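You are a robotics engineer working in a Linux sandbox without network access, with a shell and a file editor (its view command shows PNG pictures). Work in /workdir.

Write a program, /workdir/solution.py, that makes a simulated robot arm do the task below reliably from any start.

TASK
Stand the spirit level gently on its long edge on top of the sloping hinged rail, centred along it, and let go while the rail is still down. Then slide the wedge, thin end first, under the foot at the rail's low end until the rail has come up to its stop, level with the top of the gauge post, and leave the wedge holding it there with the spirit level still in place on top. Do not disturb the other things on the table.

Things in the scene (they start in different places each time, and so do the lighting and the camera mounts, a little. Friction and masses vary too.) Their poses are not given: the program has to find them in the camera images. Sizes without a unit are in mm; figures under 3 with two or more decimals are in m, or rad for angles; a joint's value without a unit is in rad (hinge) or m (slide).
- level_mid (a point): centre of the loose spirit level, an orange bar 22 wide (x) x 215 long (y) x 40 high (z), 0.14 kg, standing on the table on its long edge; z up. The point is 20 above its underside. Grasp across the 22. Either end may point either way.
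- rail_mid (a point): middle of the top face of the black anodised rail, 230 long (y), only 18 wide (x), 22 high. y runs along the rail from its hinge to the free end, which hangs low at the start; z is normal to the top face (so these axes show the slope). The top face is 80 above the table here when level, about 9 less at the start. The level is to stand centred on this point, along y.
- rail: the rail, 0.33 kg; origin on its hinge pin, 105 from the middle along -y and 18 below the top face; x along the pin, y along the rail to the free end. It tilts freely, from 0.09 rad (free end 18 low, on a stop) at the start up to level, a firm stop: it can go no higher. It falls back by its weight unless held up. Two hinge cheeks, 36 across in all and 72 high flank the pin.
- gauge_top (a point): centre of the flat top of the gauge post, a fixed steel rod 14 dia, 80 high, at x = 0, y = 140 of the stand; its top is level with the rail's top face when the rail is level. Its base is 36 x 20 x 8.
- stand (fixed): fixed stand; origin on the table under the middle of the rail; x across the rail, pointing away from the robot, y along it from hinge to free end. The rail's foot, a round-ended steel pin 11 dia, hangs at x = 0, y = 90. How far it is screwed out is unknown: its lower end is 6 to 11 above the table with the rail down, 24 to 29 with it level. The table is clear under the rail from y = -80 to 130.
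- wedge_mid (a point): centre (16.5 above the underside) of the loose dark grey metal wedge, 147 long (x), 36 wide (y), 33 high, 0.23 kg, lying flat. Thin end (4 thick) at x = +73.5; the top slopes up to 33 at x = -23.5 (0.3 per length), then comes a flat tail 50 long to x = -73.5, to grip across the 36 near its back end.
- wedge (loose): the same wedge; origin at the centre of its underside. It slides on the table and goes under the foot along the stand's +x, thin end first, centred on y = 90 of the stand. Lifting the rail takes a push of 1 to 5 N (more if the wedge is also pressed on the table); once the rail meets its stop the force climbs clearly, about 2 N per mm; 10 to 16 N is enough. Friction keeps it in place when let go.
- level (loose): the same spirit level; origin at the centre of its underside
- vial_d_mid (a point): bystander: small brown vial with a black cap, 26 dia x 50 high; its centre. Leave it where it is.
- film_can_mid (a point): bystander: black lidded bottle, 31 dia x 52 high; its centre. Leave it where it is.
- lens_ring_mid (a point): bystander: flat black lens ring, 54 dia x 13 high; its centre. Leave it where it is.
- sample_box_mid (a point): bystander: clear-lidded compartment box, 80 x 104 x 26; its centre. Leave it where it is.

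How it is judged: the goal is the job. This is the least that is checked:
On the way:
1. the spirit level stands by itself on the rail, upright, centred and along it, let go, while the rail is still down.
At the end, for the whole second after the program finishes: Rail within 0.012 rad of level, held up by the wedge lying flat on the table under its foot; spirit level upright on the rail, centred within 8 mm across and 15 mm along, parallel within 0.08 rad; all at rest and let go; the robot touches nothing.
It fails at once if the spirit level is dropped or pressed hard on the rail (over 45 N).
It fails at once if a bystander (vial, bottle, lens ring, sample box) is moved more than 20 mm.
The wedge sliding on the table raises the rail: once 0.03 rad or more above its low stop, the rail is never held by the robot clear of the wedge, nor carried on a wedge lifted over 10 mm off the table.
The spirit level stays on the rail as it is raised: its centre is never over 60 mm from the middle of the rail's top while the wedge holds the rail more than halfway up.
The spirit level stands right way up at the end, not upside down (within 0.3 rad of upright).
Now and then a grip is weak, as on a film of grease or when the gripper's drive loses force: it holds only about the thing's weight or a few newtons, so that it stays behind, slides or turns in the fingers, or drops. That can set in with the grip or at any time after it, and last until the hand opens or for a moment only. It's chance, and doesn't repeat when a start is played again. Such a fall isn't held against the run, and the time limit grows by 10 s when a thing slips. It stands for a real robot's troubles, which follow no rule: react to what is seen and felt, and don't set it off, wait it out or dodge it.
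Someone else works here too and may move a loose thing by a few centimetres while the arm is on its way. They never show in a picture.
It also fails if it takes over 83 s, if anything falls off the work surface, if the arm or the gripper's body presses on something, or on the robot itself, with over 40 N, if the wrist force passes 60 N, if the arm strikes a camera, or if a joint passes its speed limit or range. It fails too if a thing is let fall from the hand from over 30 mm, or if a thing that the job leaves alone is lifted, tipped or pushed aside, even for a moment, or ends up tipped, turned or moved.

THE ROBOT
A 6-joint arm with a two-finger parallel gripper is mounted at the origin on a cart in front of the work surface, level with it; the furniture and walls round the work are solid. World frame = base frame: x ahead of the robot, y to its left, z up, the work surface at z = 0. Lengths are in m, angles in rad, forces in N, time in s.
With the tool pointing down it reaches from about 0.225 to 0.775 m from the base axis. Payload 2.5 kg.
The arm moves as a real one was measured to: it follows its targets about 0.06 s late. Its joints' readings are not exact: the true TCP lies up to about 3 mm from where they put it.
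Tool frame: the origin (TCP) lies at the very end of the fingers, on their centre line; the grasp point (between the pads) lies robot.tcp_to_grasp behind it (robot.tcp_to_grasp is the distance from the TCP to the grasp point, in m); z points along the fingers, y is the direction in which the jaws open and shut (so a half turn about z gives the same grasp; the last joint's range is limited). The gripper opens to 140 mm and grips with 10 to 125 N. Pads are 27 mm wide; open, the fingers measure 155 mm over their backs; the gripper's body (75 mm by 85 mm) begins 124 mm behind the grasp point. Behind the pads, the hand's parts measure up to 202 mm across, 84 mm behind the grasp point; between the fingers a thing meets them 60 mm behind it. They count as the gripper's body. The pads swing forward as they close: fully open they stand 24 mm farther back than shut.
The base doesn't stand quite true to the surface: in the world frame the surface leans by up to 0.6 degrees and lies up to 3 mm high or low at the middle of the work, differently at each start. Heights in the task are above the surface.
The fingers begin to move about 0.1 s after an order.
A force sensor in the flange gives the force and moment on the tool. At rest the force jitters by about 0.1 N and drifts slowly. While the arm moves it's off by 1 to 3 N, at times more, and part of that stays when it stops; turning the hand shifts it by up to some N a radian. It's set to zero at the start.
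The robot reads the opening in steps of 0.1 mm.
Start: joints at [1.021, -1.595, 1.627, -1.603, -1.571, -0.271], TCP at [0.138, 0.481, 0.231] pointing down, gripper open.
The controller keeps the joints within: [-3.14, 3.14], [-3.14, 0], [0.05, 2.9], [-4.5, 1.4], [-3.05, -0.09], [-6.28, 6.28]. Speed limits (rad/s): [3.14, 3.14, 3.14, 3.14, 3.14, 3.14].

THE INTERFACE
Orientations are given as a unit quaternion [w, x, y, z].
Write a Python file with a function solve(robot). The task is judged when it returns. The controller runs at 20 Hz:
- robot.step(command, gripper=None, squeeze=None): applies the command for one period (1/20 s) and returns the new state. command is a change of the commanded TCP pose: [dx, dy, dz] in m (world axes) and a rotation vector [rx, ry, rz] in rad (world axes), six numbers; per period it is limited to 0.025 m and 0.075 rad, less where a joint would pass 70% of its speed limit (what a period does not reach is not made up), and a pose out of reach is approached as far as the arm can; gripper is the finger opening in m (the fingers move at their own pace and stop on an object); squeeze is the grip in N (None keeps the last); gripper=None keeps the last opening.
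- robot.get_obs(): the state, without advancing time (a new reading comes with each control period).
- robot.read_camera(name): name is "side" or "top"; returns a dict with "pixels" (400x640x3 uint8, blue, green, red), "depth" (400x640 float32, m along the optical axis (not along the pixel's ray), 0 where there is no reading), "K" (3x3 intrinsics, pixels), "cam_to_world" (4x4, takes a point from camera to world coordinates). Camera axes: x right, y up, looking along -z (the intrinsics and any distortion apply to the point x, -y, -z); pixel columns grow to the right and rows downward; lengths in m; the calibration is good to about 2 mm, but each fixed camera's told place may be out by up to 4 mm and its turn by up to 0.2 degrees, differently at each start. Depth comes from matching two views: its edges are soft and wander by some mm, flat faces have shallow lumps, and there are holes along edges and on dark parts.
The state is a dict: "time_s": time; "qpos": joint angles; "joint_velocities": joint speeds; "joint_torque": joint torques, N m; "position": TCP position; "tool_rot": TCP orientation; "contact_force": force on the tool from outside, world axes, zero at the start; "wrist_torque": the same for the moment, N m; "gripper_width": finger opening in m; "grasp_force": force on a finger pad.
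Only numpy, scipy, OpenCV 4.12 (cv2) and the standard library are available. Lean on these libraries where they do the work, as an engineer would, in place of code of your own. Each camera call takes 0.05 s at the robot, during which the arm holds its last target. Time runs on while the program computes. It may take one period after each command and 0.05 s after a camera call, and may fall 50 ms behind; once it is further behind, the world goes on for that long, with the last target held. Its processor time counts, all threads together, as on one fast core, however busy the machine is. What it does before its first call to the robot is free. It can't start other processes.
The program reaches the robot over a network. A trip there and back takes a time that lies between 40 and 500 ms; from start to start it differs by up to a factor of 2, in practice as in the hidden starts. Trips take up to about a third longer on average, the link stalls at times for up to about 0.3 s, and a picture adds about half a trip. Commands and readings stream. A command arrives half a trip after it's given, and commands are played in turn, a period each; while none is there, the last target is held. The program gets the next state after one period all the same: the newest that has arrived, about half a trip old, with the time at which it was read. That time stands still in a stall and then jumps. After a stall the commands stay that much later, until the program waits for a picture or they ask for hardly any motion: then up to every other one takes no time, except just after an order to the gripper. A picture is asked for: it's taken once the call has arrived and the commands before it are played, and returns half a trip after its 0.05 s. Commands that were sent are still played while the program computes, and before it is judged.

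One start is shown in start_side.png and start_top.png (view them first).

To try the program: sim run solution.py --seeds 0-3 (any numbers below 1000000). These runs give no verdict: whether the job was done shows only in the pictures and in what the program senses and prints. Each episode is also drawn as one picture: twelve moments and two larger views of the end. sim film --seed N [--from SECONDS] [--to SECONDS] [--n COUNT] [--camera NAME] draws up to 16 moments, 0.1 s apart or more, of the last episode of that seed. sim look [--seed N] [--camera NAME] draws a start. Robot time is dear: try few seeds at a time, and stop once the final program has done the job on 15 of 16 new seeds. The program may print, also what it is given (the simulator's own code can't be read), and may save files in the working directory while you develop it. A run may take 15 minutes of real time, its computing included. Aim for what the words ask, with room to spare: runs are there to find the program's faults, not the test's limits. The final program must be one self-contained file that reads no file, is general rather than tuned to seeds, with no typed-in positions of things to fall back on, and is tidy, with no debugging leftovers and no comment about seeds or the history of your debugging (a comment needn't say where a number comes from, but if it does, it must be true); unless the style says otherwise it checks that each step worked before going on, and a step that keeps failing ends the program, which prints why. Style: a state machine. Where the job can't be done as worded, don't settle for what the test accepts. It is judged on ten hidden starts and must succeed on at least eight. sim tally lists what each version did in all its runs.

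```bash
cd /workdir; ls -la; sim --help; nproc; python3 -c "import numpy, scipy, cv2; print(numpy.__version__, scipy.__version__, cv2.__version__)"
```

View /workdir/start_side.png

View /workdir/start_top.png

```text
total 876
drwxr-xr-x  3 agent agent   4096 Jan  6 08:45 .
drwxr-xr-x 23 root  root    4096 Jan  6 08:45 ..
drwxr-xr-x  2 agent agent   4096 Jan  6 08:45 pics
-rw-r--r--  1 agent agent 409442 Jan  1  1970 start_side.png
-rw-r--r--  1 agent agent 473137 Jan  1  1970 start_top.png
usage: sim [-h] {run,look,film,tally} ...

positional arguments:
  {run,look,film,tally}

options:
  -h, --help            show this help message and exit
4
2.3.5 1.16.1 4.12.0
```

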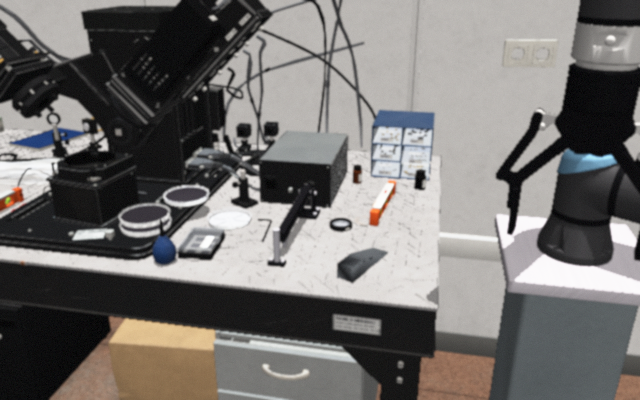

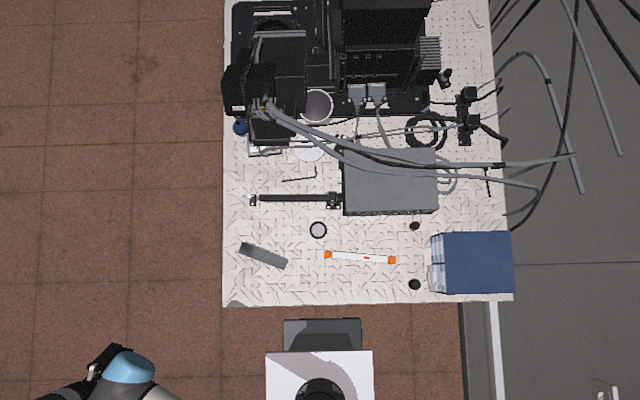

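```bash
cd /workdir; for c in run look film tally; do sim $c --help; done; ls pics; sim tally
```

```text
usage: sim run [-h] [--seeds SEEDS] [--film] program

positional arguments:
  program

options:
  -h, --help     show this help message and exit
  --seeds SEEDS
  --film
usage: sim look [-h] [--seed SEED] [--camera CAMERA]

options:
  -h, --help       show this help message and exit
  --seed SEED
  --camera CAMERA
usage: sim film [-h] [--seed SEED] [--from START] [--to STOP] [--n N]
                [--camera CAMERA]

options:
  -h, --help       show this help message and exit
  --seed SEED
  --from START
  --to STOP
  --n N
  --camera CAMERA
usage: sim tally [-h] [program]

positional arguments:
  program

options:
  -h, --help  show this help message and exit
no runs yet
```

```bash
cd /workdir; mkdir -p data; cat > cap.py <<'E'
import numpy as np, pickle, time, os
def solve(robot):
    o=robot.get_obs(); print(o, robot.tcp_to_grasp, [a for a in dir(robot) if a[0]!='_'])
    d={'top':[],'side':[]}
    for i in range(4):
        for c in d:
            d[c].append(robot.read_camera(c)); print(c, robot.get_obs()['time_s'])
    n=len(os.listdir('data'))
    pickle.dump(d,open('data/c%d_%d.pkl'%(time.time()*1000,os.getpid()),'wb'))
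    for c in d: print(d[c][0]['K'],d[c][0]['cam_to_world'], d[c][0].keys())
E
time sim run cap.py --seeds 0-5; ls data pics
```

```text
seed 0: ran (2.36 s)
  peaks (forces smoothed over 0.04 s; joint_speed as a share of its limit): {'wrist_N': 0.02, 'joint_speed': 0.0}
  printed:
    {'time_s': 0.0, 'qpos': array([ 1.020696, -1.5945  ,  1.6272  , -1.6035  , -1.5708  , -0.271308]), 'joint_velocities': array([ 0.00102668, -0.00058757, -0.00229313, -0.00058923, -0.00211498,
            0.00018812]), 'joint_torque': array([ 2.12742570e-02, -2.27960183e+01, -2.36836903e+01, -2.64707662e+00,
           -5.37173319e-03,  9.37723886e-03]), 'position': array([0.13759917, 0.48070253, 0.23119886]), 'tool_rot': array([1.03700435e-06, 7.98496965e-01, 6.01998835e-01, 2.38135252e-06]), 'contact_force': array([0., 0., 0.]), 'wrist_torque': array([-5.56790820e-05, -7.83422472e-04,  4.73900401e-04]), 'grasp_force': 0.0, 'gripper_width': 0.139986} 0.0188 ['Unreachable', 'get_obs', 'read_camera', 'step', 'tcp_to_grasp']
    top 0.1083
    side 0.2417
    top 0.375
    side 0.5
    top 0.6333
    side 0.7667
    top 0.9
    side 1.0333
    [[448.43920666   0.         319.90729591]
     [  0.         448.43920666 203.75935936]
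     [  0.           0.           1.        ]] [[ 0.0040467   0.98875497 -0.14948993  0.38395296]
     [-0.99998648  0.00351294 -0.00383442 -0.02413199]
     [-0.00326615  0.14950343  0.98875581  1.37846834]
     [ 0.          0.          0.          1.        ]] dict_keys(['pixels', 'depth', 'K', 'cam_to_world'])
    [[561.26856962   0.         318.1296455 ]
     [  0.         561.26856962 195.1145115 ]
     [  0.           0.           1.        ]] [[-0.98100299  0.05465474 -0.18613436  0.31408972]
     [-0.1933896  -0.35112065  0.91614123  1.17491667]
     [-0.01528416  0.93473373  0.35502006  0.55388467]
     [ 0.          0.          0.          1.        ]] dict_keys(['pixels', 'depth', 'K', 'cam_to_world'])
seed 1: ran (2.31 s)
  peaks (forces smoothed over 0.04 s; joint_speed as a share of its limit): {'wrist_N': 0.02, 'joint_speed': 0.0}
  printed:
    {'time_s': 0.0, 'qpos': array([ 1.020696, -1.5945  ,  1.6272  , -1.6035  , -1.5708  , -0.271296]), 'joint_velocities': array([-0.00027446,  0.00042694, -0.00177913,  0.00034055,  0.00223994,
            0.00192521]), 'joint_torque': array([-2.13991536e-01, -2.24199132e+01, -2.36970405e+01, -2.66174376e+00,
            1.33416278e-02,  2.17714620e-02]), 'position': array([0.13759917, 0.48070253, 0.23119886]), 'tool_rot': array([1.03699007e-06, 7.98500577e-01, 6.01994044e-01, 2.38135874e-06]), 'contact_force': array([0., 0., 0.]), 'wrist_torque': array([0.00908031, 0.00605319, 0.00342156]), 'grasp_force': 0.0, 'gripper_width': 0.139986} 0.0188 ['Unreachable', 'get_obs', 'read_camera', 'step', 'tcp_to_grasp']
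    top 0.1
    side 0.225
    top 0.35
    side 0.475
    top 0.6083
    side 0.7333
    top 0.8583
    side 0.9833
    [[448.43920666   0.         319.90729591]
     [  0.         448.43920666 203.75935936]
     [  0.           0.           1.        ]] [[-0.01919541  0.99295823 -0.11689947  0.39733675]
     [-0.99979596 -0.01832768  0.00849339 -0.02715314]
     [ 0.00629108  0.11703866  0.99310743  1.37413563]
     [ 0.          0.          0.          1.        ]] dict_keys(['pixels', 'depth', 'K', 'cam_to_world'])
    [[561.26856962   0.         318.1296455 ]
     [  0.         561.26856962 195.1145115 ]
     [  0.           0.           1.        ]] [[-9.84072039e-01  6.60584084e-02 -1.65040931e-01  3.36227562e-01]
     [-1.77770080e-01 -3.64919856e-01  9.13909896e-01  1.18349183e+00]
     [ 1.44720445e-04  9.28692514e-01  3.70850635e-01  5.68548143e-01]
     [ 0.00000000e+00  0.00000000e+00  0.00000000e+00  1.00000000e+00]] dict_keys(['pixels', 'depth', 'K', 'cam_to_world'])
seed 2: ran (2.25 s)
  peaks (forces smoothed over 0.04 s; joint_speed as a share of its limit): {'wrist_N': 0.02, 'joint_speed': 0.0}
  printed:
    {'time_s': 0.0, 'qpos': array([ 1.020708, -1.5945  ,  1.6272  , -1.6035  , -1.5708  , -0.271296]), 'joint_velocities': array([-0.00071662, -0.00082399,  0.00148125,  0.0004316 ,  0.00117347,
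           -0.00155074]), 'joint_torque': array([ 7.49499811e-02, -2.29400917e+01, -2.36789159e+01, -2.64361526e+00,
           -1.64227073e-03, -1.68703813e-02]), 'position': array([0.1375934 , 0.48070418, 0.23119886]), 'tool_rot': array([1.03697578e-06, 7.98496965e-01, 6.01998835e-01, 2.38136497e-06]), 'contact_force': array([0., 0., 0.]), 'wrist_torque': array([-0.00013939,  0.00131917,  0.00099478]), 'grasp_force': 0.0, 'gripper_width': 0.139986} 0.0188 ['Unreachable', 'get_obs', 'read_camera', 'step', 'tcp_to_grasp']
    top 0.1
    side 0.2167
    top 0.3333
    side 0.4583
    top 0.575
    side 0.7
    top 0.8167
    side 0.9333
    [[448.43920666   0.         319.90729591]
     [  0.         448.43920666 203.75935936]
     [  0.           0.           1.        ]] [[-0.02884028  0.98880585 -0.14639411  0.36802116]
     [-0.99949273 -0.03050609 -0.00914615 -0.04417954]
     [-0.01350968  0.14605607  0.98918406  1.39843671]
     [ 0.          0.          0.          1.        ]] dict_keys(['pixels', 'depth', 'K', 'cam_to_world'])
    [[561.26856962   0.         318.1296455 ]
     [  0.         561.26856962 195.1145115 ]
     [  0.           0.           1.        ]] [[-0.98075689  0.04831894 -0.18915921  0.33505282]
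     [-0.19356536 -0.3670254   0.90984879  1.17297119]
     [-0.0254633   0.92895513  0.36931556  0.5694967 ]
     [ 0.          0.          0.          1.        ]] dict_keys(['pixels', 'depth', 'K', 'cam_to_world'])
seed 3: ran (2.41 s)
  peaks (forces smoothed over 0.04 s; joint_speed as a share of its limit): {'wrist_N': 0.02, 'joint_speed': 0.0}
  printed:
    {'time_s': 0.0, 'qpos': array([ 1.020696, -1.5945  ,  1.6272  , -1.6035  , -1.570788, -0.271296]), 'joint_velocities': array([-0.00093191,  0.00112624,  0.00049584,  0.00097698,  0.00016192,
           -0.00114195]), 'joint_torque': array([ 2.76495390e-01, -2.30096753e+01, -2.36809445e+01, -2.61545823e+00,
            2.67704925e-02, -3.36069495e-03]), 'position': array([0.13759565, 0.48070469, 0.23119886]), 'tool_rot': array([-4.54671471e-06,  7.98500577e-01,  6.01994044e-01,  1.85398583e-07]), 'contact_force': array([0., 0., 0.]), 'wrist_torque': array([-0.00714843,  0.00111964,  0.00544942]), 'grasp_force': 0.0, 'gripper_width': 0.139986} 0.0188 ['Unreachable', 'get_obs', 'read_camera', 'step', 'tcp_to_grasp']
    top 0.1167
    side 0.25
    top 0.3917
    side 0.525
    top 0.6667
    side 0.8083
    top 0.9417
    side 1.0833
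    [[448.43920666   0.         319.90729591]
     [  0.         448.43920666 203.75935936]
     [  0.           0.           1.        ]] [[-0.01241896  0.98974345 -0.14231543  0.37214098]
     [-0.99988725 -0.01349358 -0.00658836 -0.03903349]
     [-0.00844113  0.14221756  0.98979943  1.39048756]
     [ 0.          0.          0.          1.        ]] dict_keys(['pixels', 'depth', 'K', 'cam_to_world'])
    [[561.26856962   0.         318.1296455 ]
     [  0.         561.26856962 195.1145115 ]
     [  0.           0.           1.        ]] [[-0.97493981  0.09656742 -0.2004173   0.30812352]
     [-0.22190457 -0.35800079  0.90696957  1.17194199]
     [ 0.01583416  0.92871425  0.37045798  0.5570049 ]
     [ 0.          0.          0.          1.        ]] dict_keys(['pixels', 'depth', 'K', 'cam_to_world'])
seed 4: ran (2.41 s)
  peaks (forces smoothed over 0.04 s; joint_speed as a share of its limit): {'wrist_N': 0.02, 'joint_speed': 0.0}
  printed:
    {'time_s': 0.0, 'qpos': array([ 1.020696, -1.5945  ,  1.6272  , -1.6035  , -1.5708  , -0.271296]), 'joint_velocities': array([-0.00037361,  0.00043755, -0.00052082, -0.00142103, -0.00069937,
            0.00031782]), 'joint_torque': array([-1.57994889e-01, -2.24684492e+01, -2.37157606e+01, -2.65647985e+00,
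           -2.59164210e-02, -1.28515707e-02]), 'position': array([0.13759917, 0.48070253, 0.23119886]), 'tool_rot': array([1.03699007e-06, 7.98500577e-01, 6.01994044e-01, 2.38135874e-06]), 'contact_force': array([0., 0., 0.]), 'wrist_torque': array([ 0.00126808, -0.00237172,  0.0110985 ]), 'grasp_force': 0.0, 'gripper_width': 0.139986} 0.0188 ['Unreachable', 'get_obs', 'read_camera', 'step', 'tcp_to_grasp']
    top 0.1167
    side 0.25
    top 0.3917
    side 0.525
    top 0.6667
    side 0.8083
    top 0.9417
    side 1.0833
    [[448.43920666   0.         319.90729591]
     [  0.         448.43920666 203.75935936]
     [  0.           0.           1.        ]] [[-0.03132224  0.98884043 -0.14564862  0.39580338]
     [-0.99948925 -0.03006343  0.0108364  -0.02698777]
     [ 0.00633677  0.14591365  0.98927704  1.37428401]
     [ 0.          0.          0.          1.        ]] dict_keys(['pixels', 'depth', 'K', 'cam_to_world'])
    [[561.26856962   0.         318.1296455 ]
     [  0.         561.26856962 195.1145115 ]
     [  0.           0.           1.        ]] [[-0.97594213  0.10486664 -0.19115426  0.32398211]
     [-0.21583589 -0.34061926  0.91509201  1.18614511]
     [ 0.0308518   0.93433479  0.35505867  0.57018704]
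     [ 0.          0.          0.          1.        ]] dict_keys(['pixels', 'depth', 'K', 'cam_to_world'])
seed 5: ran (2.25 s)
  peaks (forces smoothed over 0.04 s; joint_speed as a share of its limit): {'wrist_N': 0.03, 'joint_speed': 0.0}
  printed:
    {'time_s': 0.0, 'qpos': array([ 1.020708, -1.5945  ,  1.6272  , -1.6035  , -1.5708  , -0.271308]), 'joint_velocities': array([ 0.00029866,  0.00227378, -0.00148682, -0.00110312, -0.00020685,
           -0.00030216]), 'joint_torque': array([ 2.45972405e-02, -2.30181247e+01, -2.37057660e+01, -2.62242648e+00,
           -3.35823170e-02,  1.08077182e-02]), 'position': array([0.1375934 , 0.48070418, 0.23119886]), 'tool_rot': array([1.03699007e-06, 7.98493353e-01, 6.02003626e-01, 2.38135874e-06]), 'contact_force': array([0., 0., 0.]), 'wrist_torque': array([-0.01068109, -0.00375666, -0.00091125]), 'grasp_force': 0.0, 'gripper_width': 0.139986} 0.0188 ['Unreachable', 'get_obs', 'read_camera', 'step', 'tcp_to_grasp']
    top 0.1
    side 0.2083
    top 0.3333
    side 0.45
    top 0.575
    side 0.6917
    top 0.8083
    side 0.925
    [[448.43920666   0.         319.90729591]
     [  0.         448.43920666 203.75935936]
     [  0.           0.           1.        ]] [[-0.01836442  0.98751482 -0.15645203  0.36179635]
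     [-0.99980339 -0.01930808 -0.00451387 -0.04088491]
     [-0.0074783   0.15633838  0.98767524  1.39884739]
     [ 0.          0.          0.          1.        ]] dict_keys(['pixels', 'depth', 'K', 'cam_to_world'])
    [[561.26856962   0.         318.1296455 ]
     [  0.         561.26856962 195.1145115 ]
     [  0.           0.           1.        ]] [[-0.98449534  0.04598117 -0.16927687  0.34368067]
     [-0.17409652 -0.37404531  0.91092289  1.16839896]
     [-0.02143192  0.92626985  0.37625103  0.56168281]
     [ 0.          0.          0.          1.        ]] dict_keys(['pixels', 'depth', 'K', 'cam_to_world'])
6 run
data:
c1799225325912_894.pkl
c1799225326193_896.pkl
c1799225326323_893.pkl
c1799225326357_895.pkl
c1799225334627_938.pkl
c1799225334700_935.pkl

pics:

real	0m19.735s
user	0m0.030s
sys	0m0.004s
```

```bash
cd /workdir; cat > view.py <<'E'
import numpy as np, pickle, glob, cv2
fs=sorted(glob.glob('data/c*.pkl'))
D=[pickle.load(open(f,'rb')) for f in fs]
def cloud(c,dep=None):
    d=c['depth'] if dep is None else dep;K=c['K'];T=c['cam_to_world']
    v,u=np.mgrid[:400,:640]
    p=np.stack([(u-K[0,2])/K[0,0]*d,-(v-K[1,2])/K[1,1]*d,-d],-1)
    return p@T[:3,:3].T+T[:3,3]
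if __name__=='__main__':
  for cam,(x0,x1,y0,y1) in (('top',(210,450,150,320)),('side',(230,470,140,310))):
    ims=[];zs=[]
    for d in D:
        c=d[cam][0]
        ims.append(cv2.resize(c['pixels'][y0:y1,x0:x1],None,fx=3,fy=3,interpolation=cv2.INTER_CUBIC))
        z=cloud(c)[...,2]
        zz=cv2.applyColorMap(np.clip((z+.01)/.11*255,0,255).astype('u1'),cv2.COLORMAP_TURBO); zz[c['depth']==0]=0
        zs.append(cv2.resize(zz[y0:y1,x0:x1],None,fx=3,fy=3,interpolation=cv2.INTER_NEAREST))
        print(cam,c['cam_to_world'][:3,3],np.std(c['pixels'].astype(float)-d[cam][1]['pixels']), np.median(np.abs(c['depth']-d[cam][1]['depth'])[y0:y1,x0:x1]))
    for n,a in(('rgb',ims),('z',zs)):
        cv2.imwrite(f'v_{cam}_{n}.png',np.vstack([np.hstack(a[i:i+2]) for i in (0,2,4)]))
E
python3 view.py
```

View /workdir/v_top_rgb.png

View /workdir/v_top_z.png

View /workdir/v_side_rgb.png

View /workdir/v_side_z.png

```text
top [ 0.36802116 -0.04417954  1.39843671] 3.852806483945525 0.0033798218
top [ 0.37214098 -0.03903349  1.39048756] 3.819799013704756 0.00337255
top [ 0.38395296 -0.02413199  1.37846834] 3.746824867662393 0.0031561255
top [ 0.39733675 -0.02715314  1.37413563] 3.908289617965216 0.0032829642
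top [ 0.36179635 -0.04088491  1.39884739] 3.957827520954717 0.0033482313
top [ 0.39580338 -0.02698777  1.37428401] 3.816927415569338 0.003076136
side [0.33505282 1.17297119 0.5694967 ] 2.192060127856793 0.0036594272
side [0.30812352 1.17194199 0.5570049 ] 2.4459728202886626 0.0034986138
side [0.31408972 1.17491667 0.55388467] 2.3685463990799627 0.0037062764
side [0.33622756 1.18349183 0.56854814] 2.3294047499628108 0.0036703944
side [0.34368067 1.16839896 0.56168281] 2.4790055682757655 0.003548205
side [0.32398211 1.18614511 0.57018704] 2.3597212947998063 0.0036908388
```

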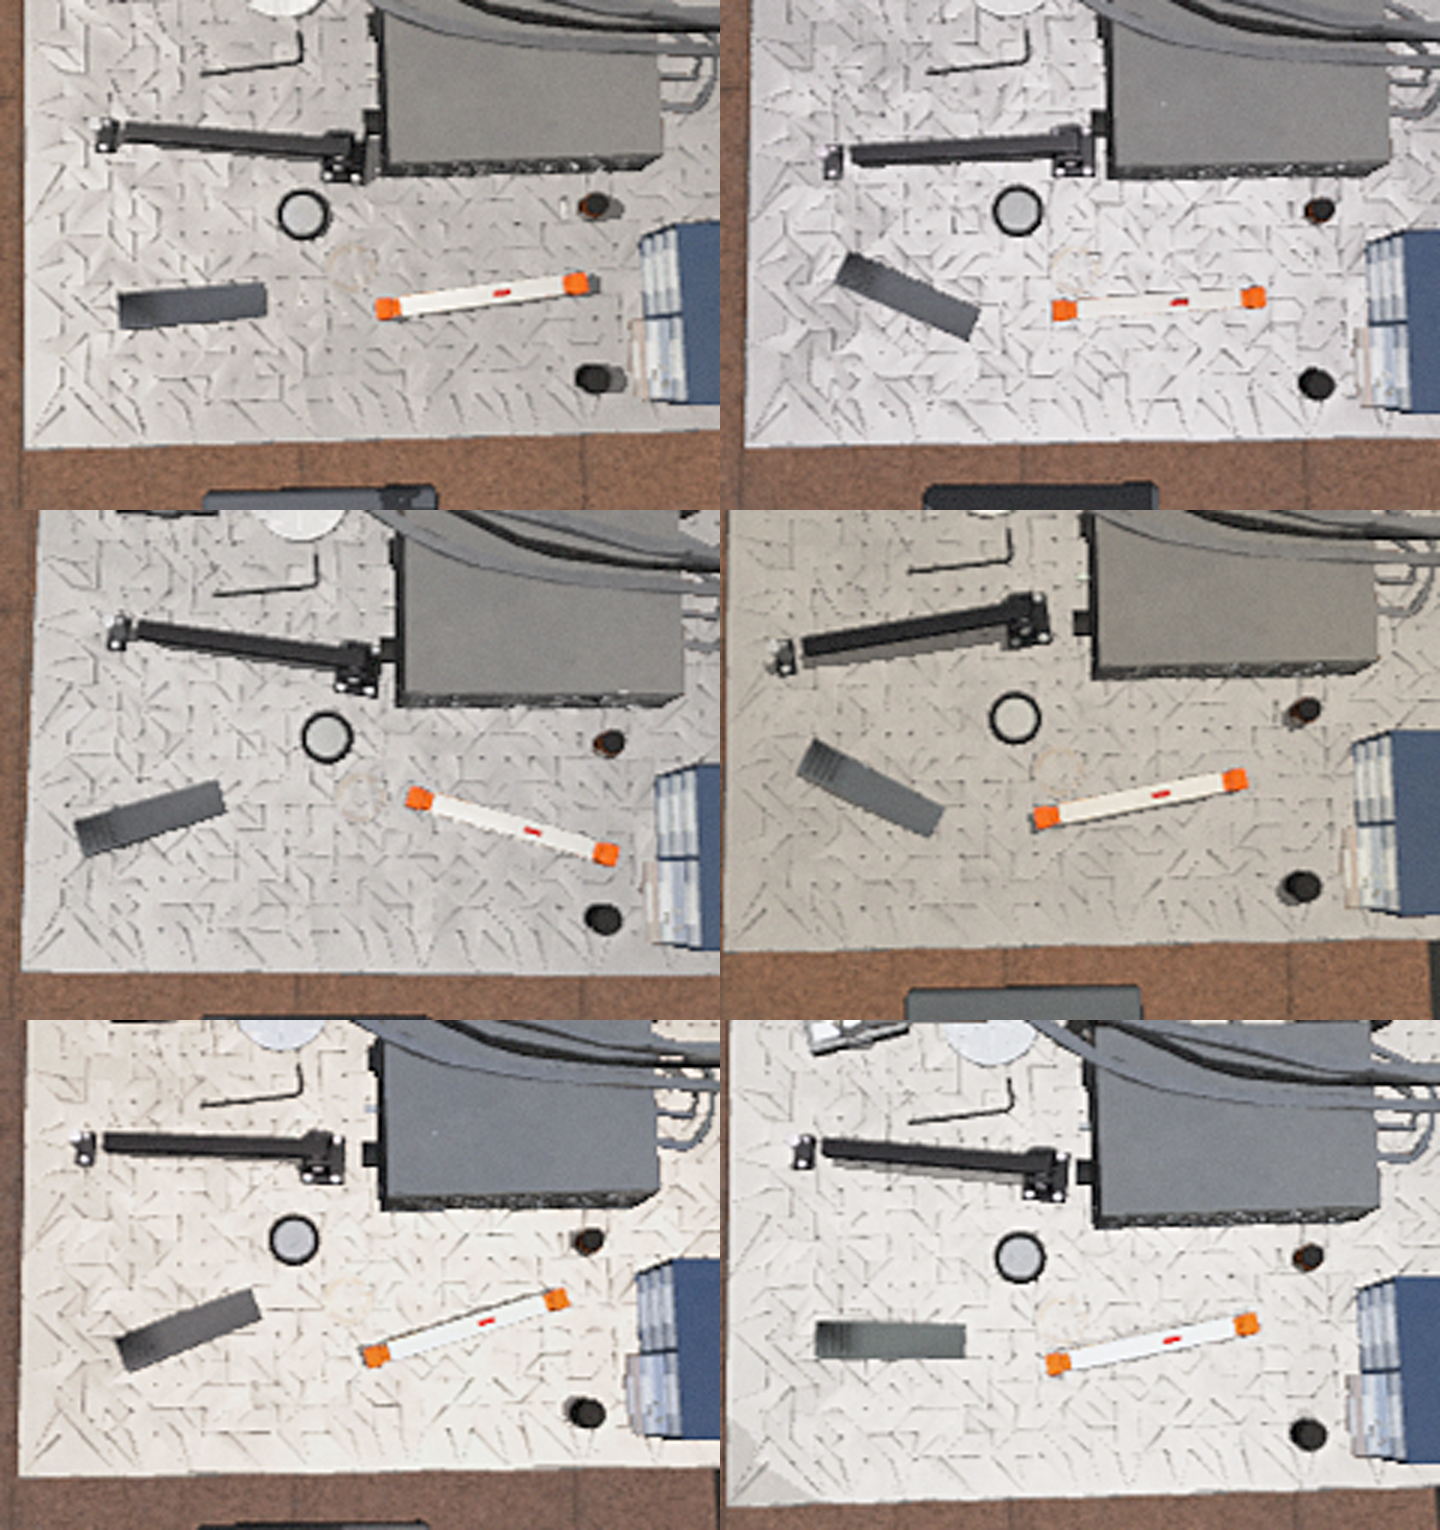

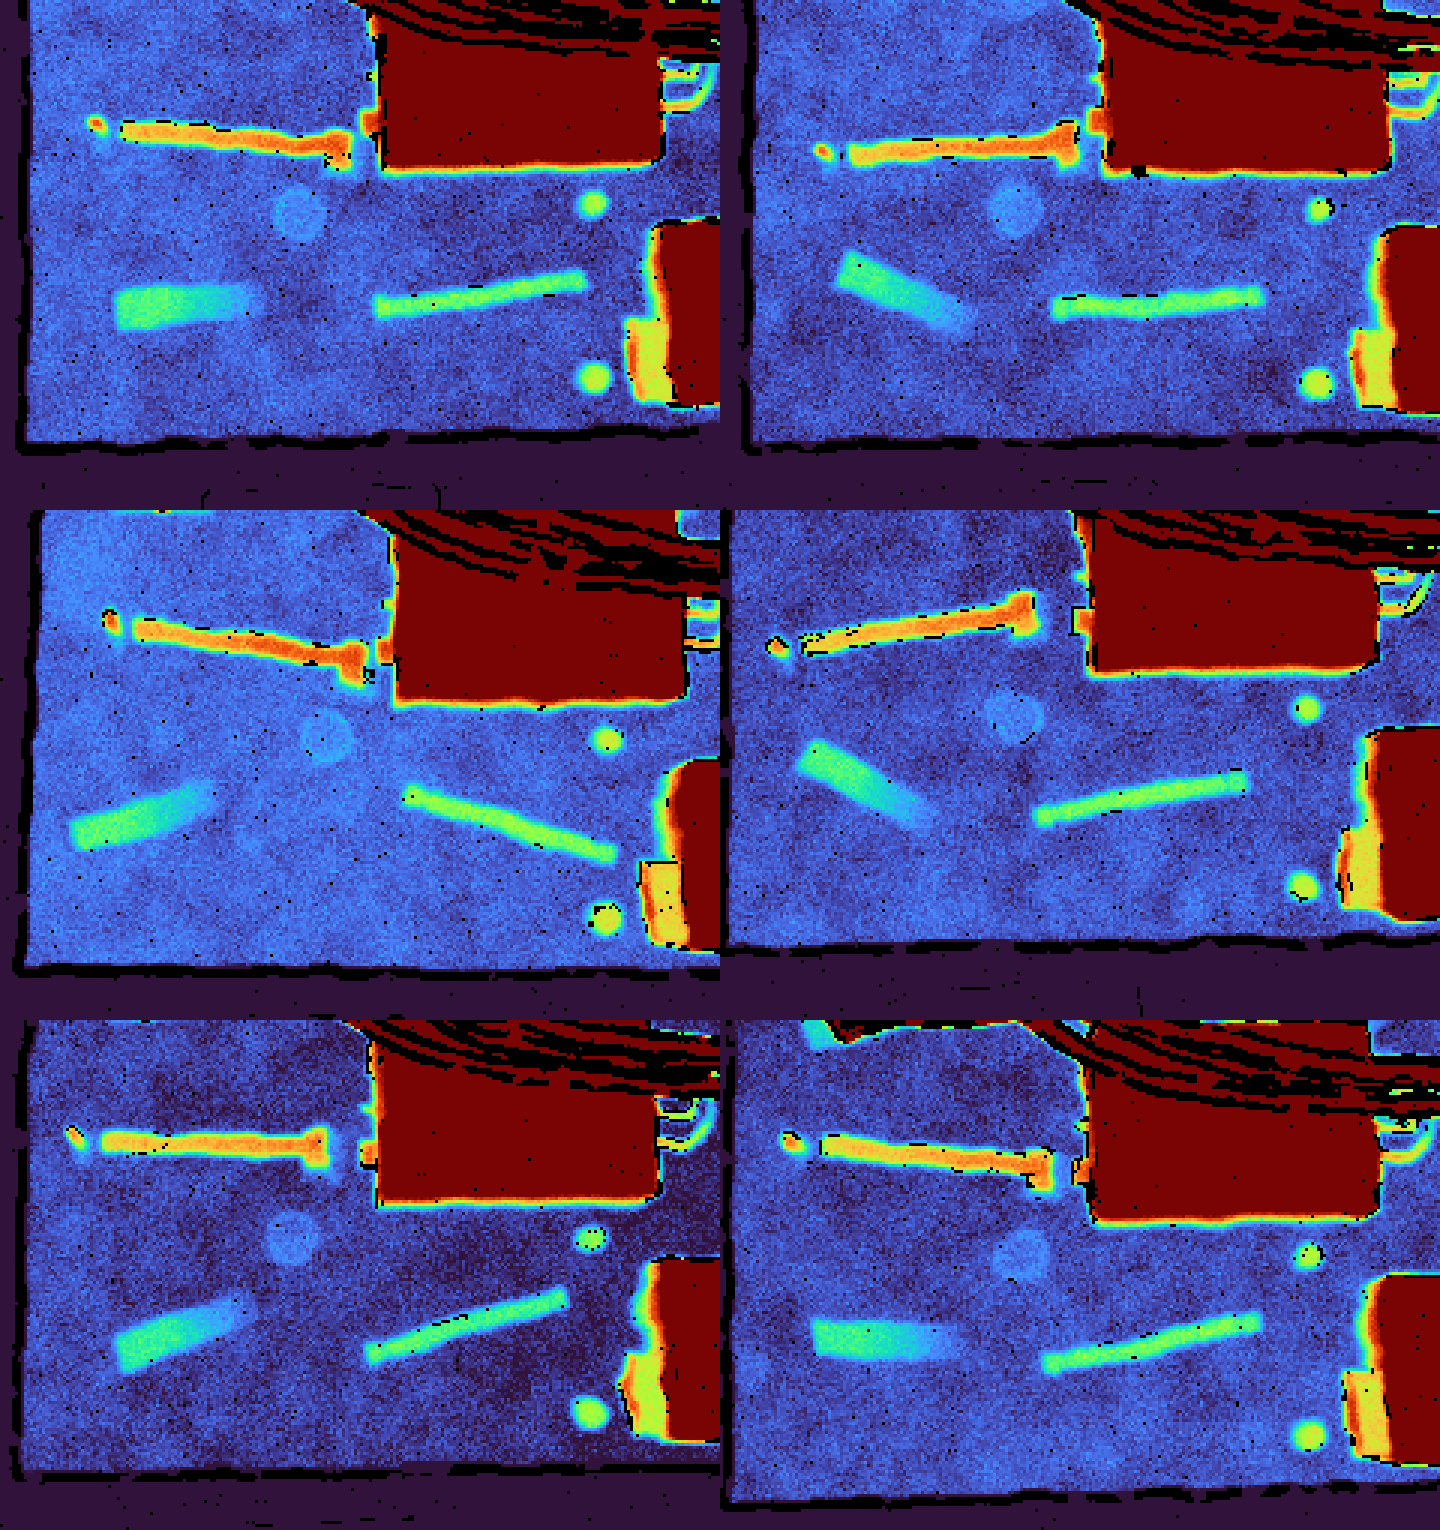

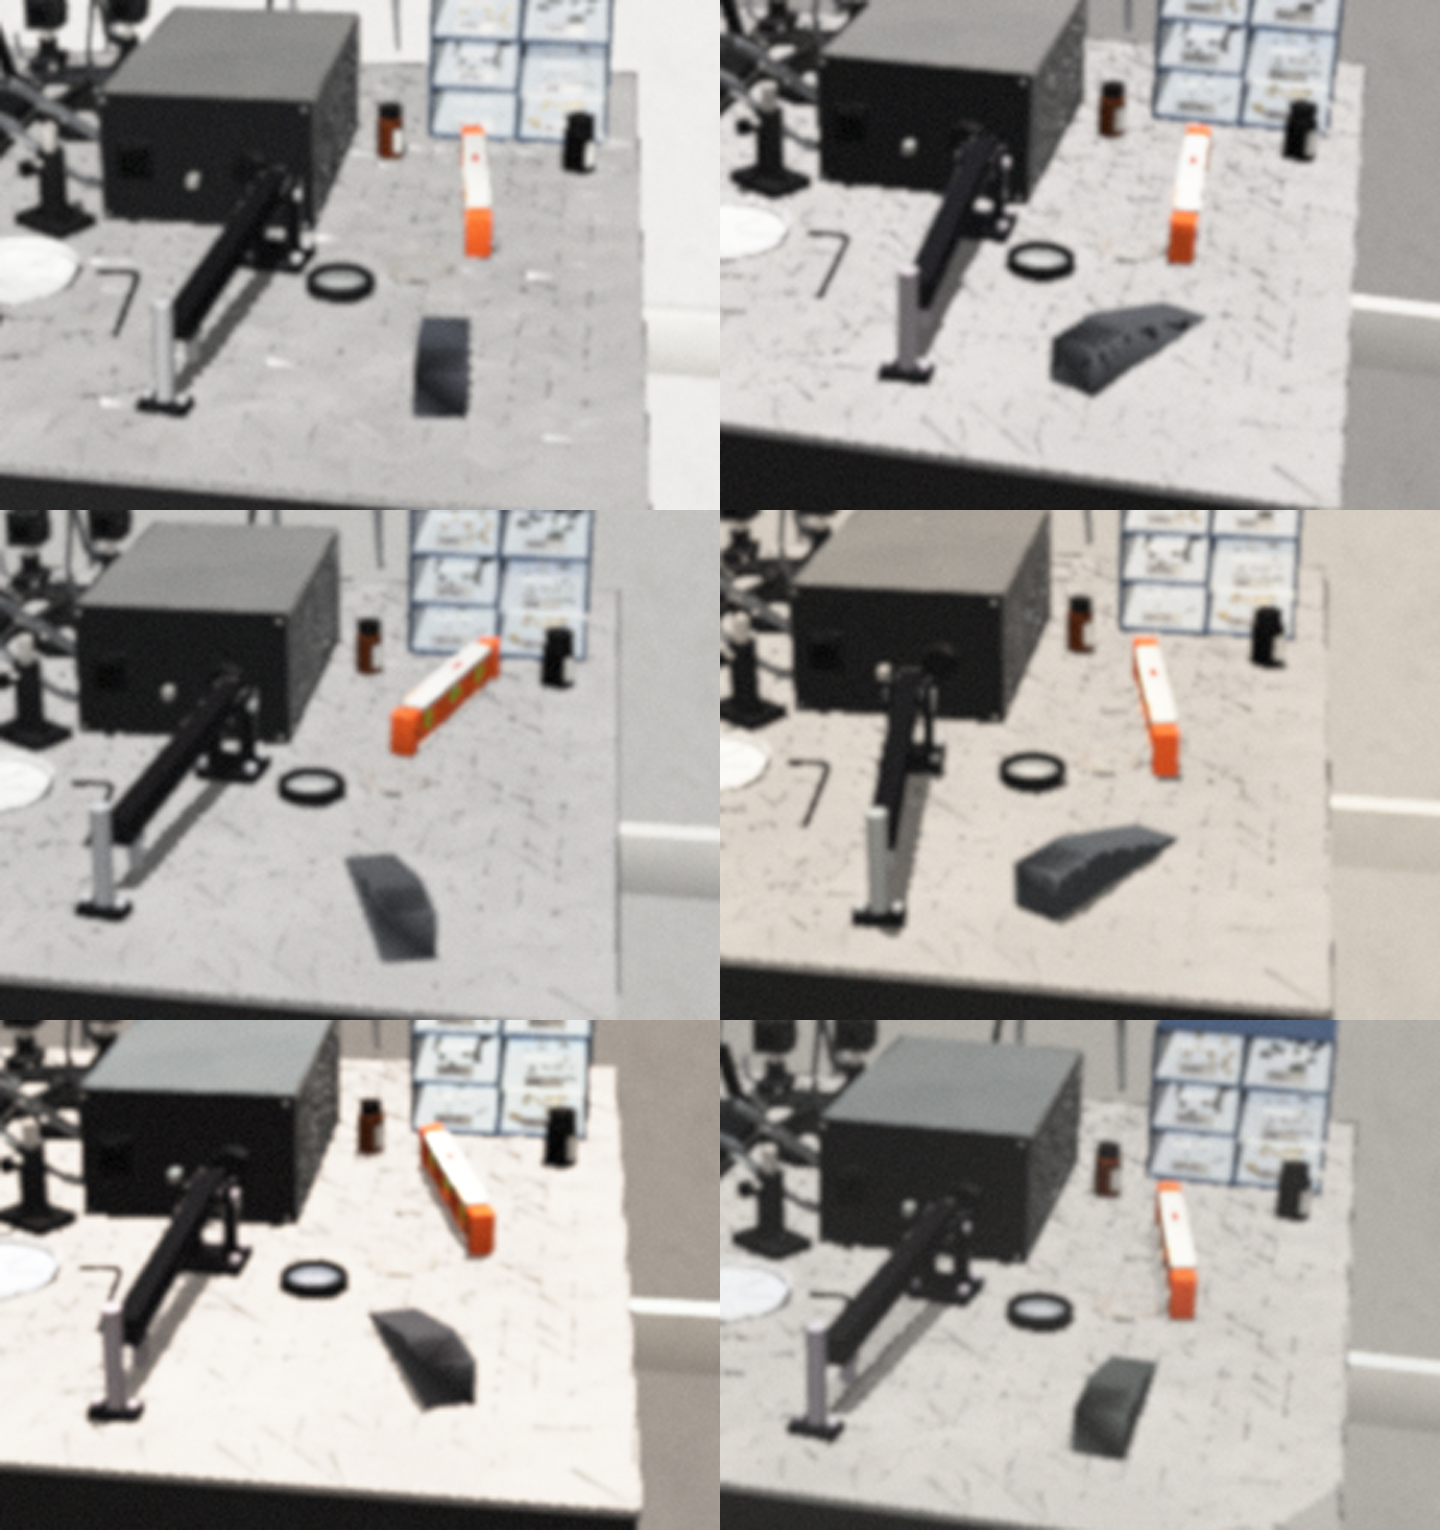

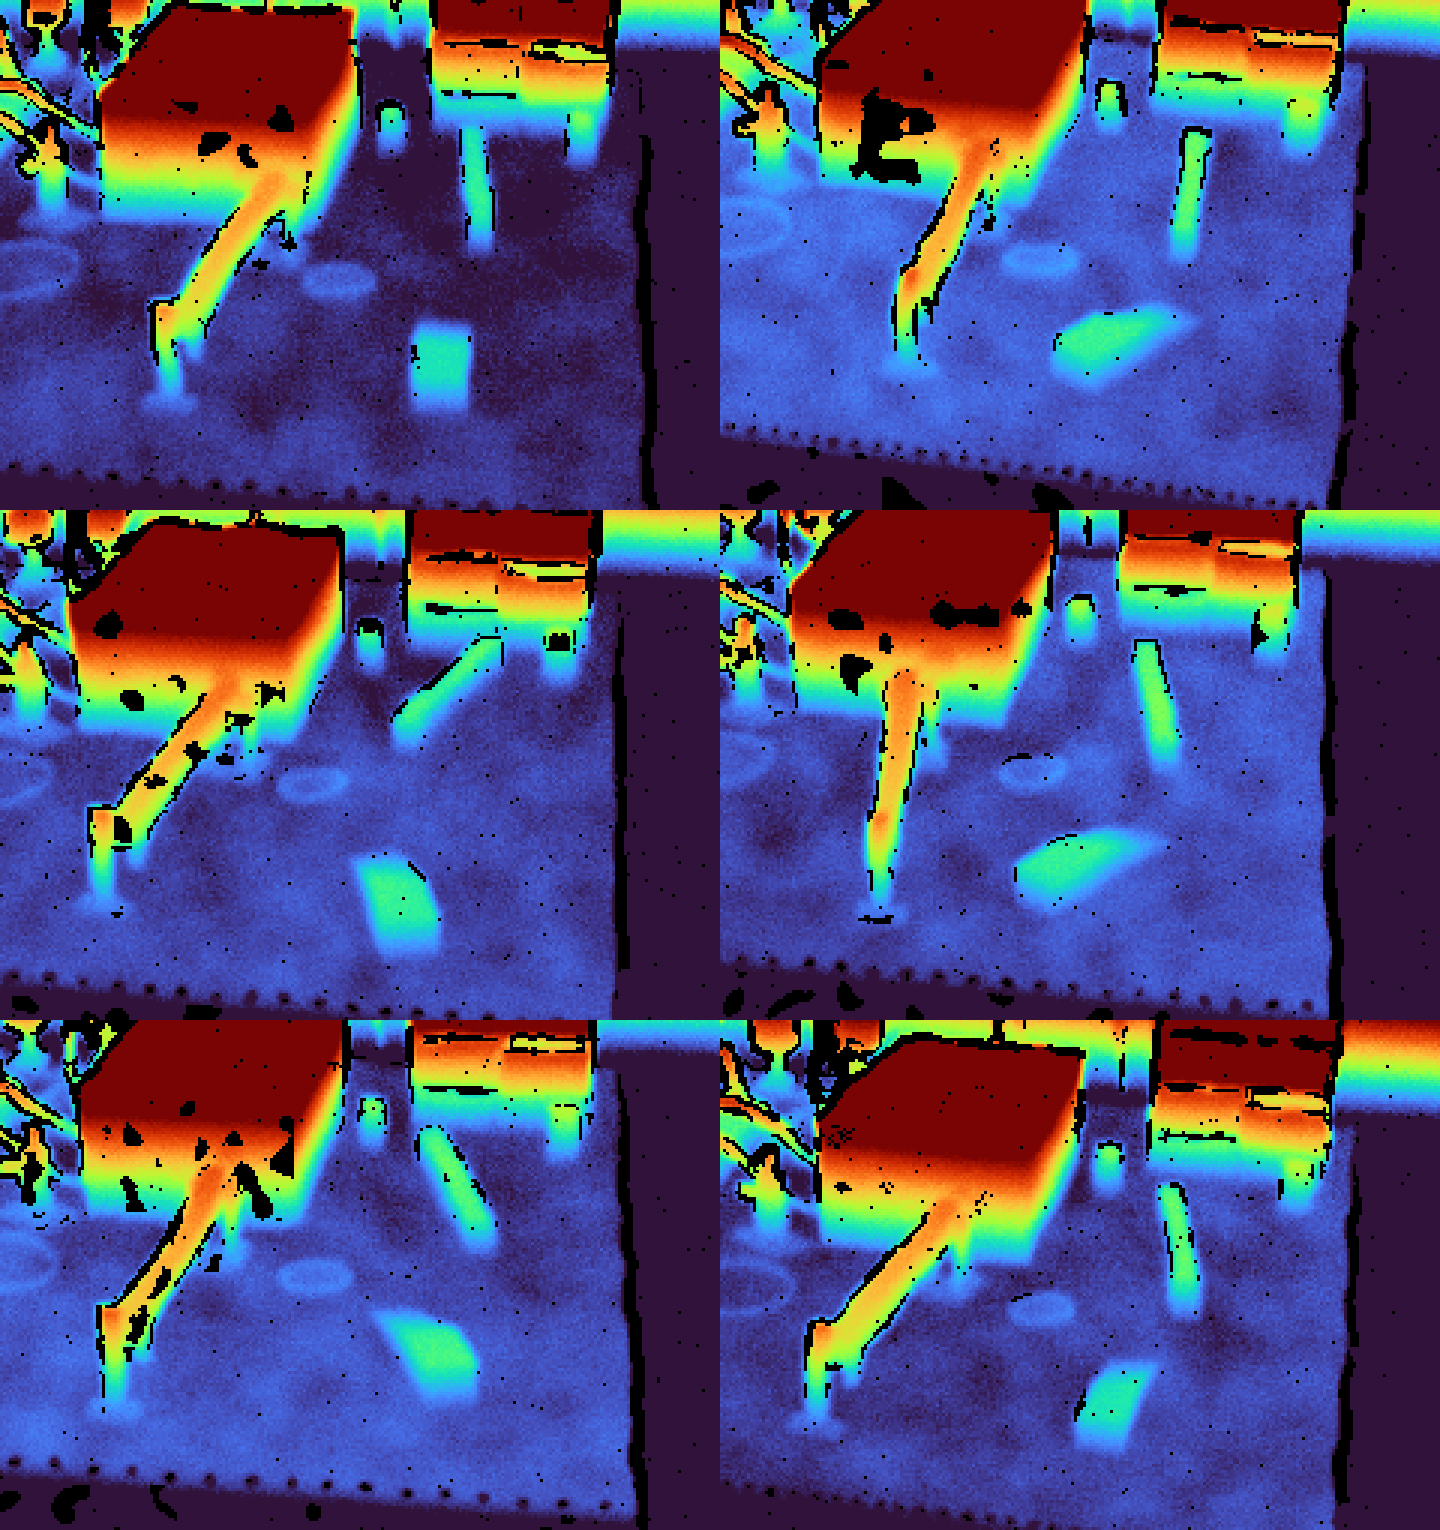

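```bash
cd /workdir; cat > v2.py <<'E'
from view import *
d=D[0]
H=np.full((450,500),-0.05)
for cam in d:
  for c in d[cam]:
    P=cloud(c)[c['depth']>0]
    i=((1.0-P[:,0])/.002).astype(int);j=((.5-P[:,1])/.002).astype(int)
    ok=(i>=0)&(i<450)&(j>=0)&(j<500)
    np.maximum.at(H,(i[ok],j[ok]),P[ok,2])
im=cv2.applyColorMap(np.clip((H+.05)/.7*255,0,255).astype('u1'),cv2.COLORMAP_TURBO)
im=cv2.resize(im,None,fx=2,fy=2,interpolation=0)
for k in range(10):
    cv2.line(im,(0,k*100),(1000,k*100),(255,255,255));cv2.putText(im,'%.1f'%(1-k*.1),(0,k*100+12),0,.5,(255,255,255))
    cv2.line(im,(k*100,0),(k*100,900),(255,255,255));cv2.putText(im,'%.1f'%(.5-k*.1),(k*100,890),0,.5,(255,255,255))
cv2.imwrite('h.png',im)
def avg(d,cam): return np.mean([c['pixels'] for c in d[cam]],0).astype('u1')
g=lambda a:(255*(a/255.)**.6).astype('u1')
a=cv2.resize(g(avg(D[2],'top'))[175:290,225:425],None,fx=7,fy=7,interpolation=cv2.INTER_NEAREST)
b=cv2.resize(g(avg(D[2],'side'))[175:295,240:440],None,fx=7,fy=7,interpolation=cv2.INTER_NEAREST)
cv2.imwrite('z.png',np.vstack([a,b]))
for d in D:
  for cam in d:
    dep=np.median([c['depth'] for c in d[cam]],0)
    P=cloud(d[cam][0],dep).reshape(-1,3); P=P[(P[:,0]>.3)&(P[:,0]<.7)&(P[:,1]>-.3)&(P[:,1]<.25)&(abs(P[:,2])<.02)]
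    A=np.c_[P[:,0]-.5,P[:,1],np.ones(len(P))];ok=np.ones(len(P),bool)
    for _ in range(5):
        w=np.linalg.lstsq(A[ok],P[ok,2],rcond=None)[0];r=P[:,2]-A@w;ok=abs(r)<2.2*r[ok].std()
    print(cam,np.round(w*1000,1),r[ok].std(),end='  ')
  print()
E
python3 v2.py
```

View /workdir/h.png

View /workdir/z.png

```text
top [2.1 8.5 0.8] 0.0019340669376961466  side [ 5.4  9.5 -7.1] 0.0013567231606027175  
top [8.1 0.9 0.1] 0.0019225998745964015  side [14.4 -0.9  1.1] 0.001443018195954611  
top [-0.5  4.7  3.3] 0.00184052551218633  side [-4.1  6.3 -3. ] 0.001376109294487175  
top [-10.9   2.   -0.7] 0.0018855508452863582  side [-10.6  -1.1  -1.5] 0.0014353376731186943  
top [-1.6  6.6 -3.8] 0.001958371445925073  side [ 2.1 11.3 -1.6] 0.0014004974270610065  
top [-8.8 -2.  -1.4] 0.0018024351380088247  side [-5.6  2.7 -4. ] 0.0014017467520824414
```

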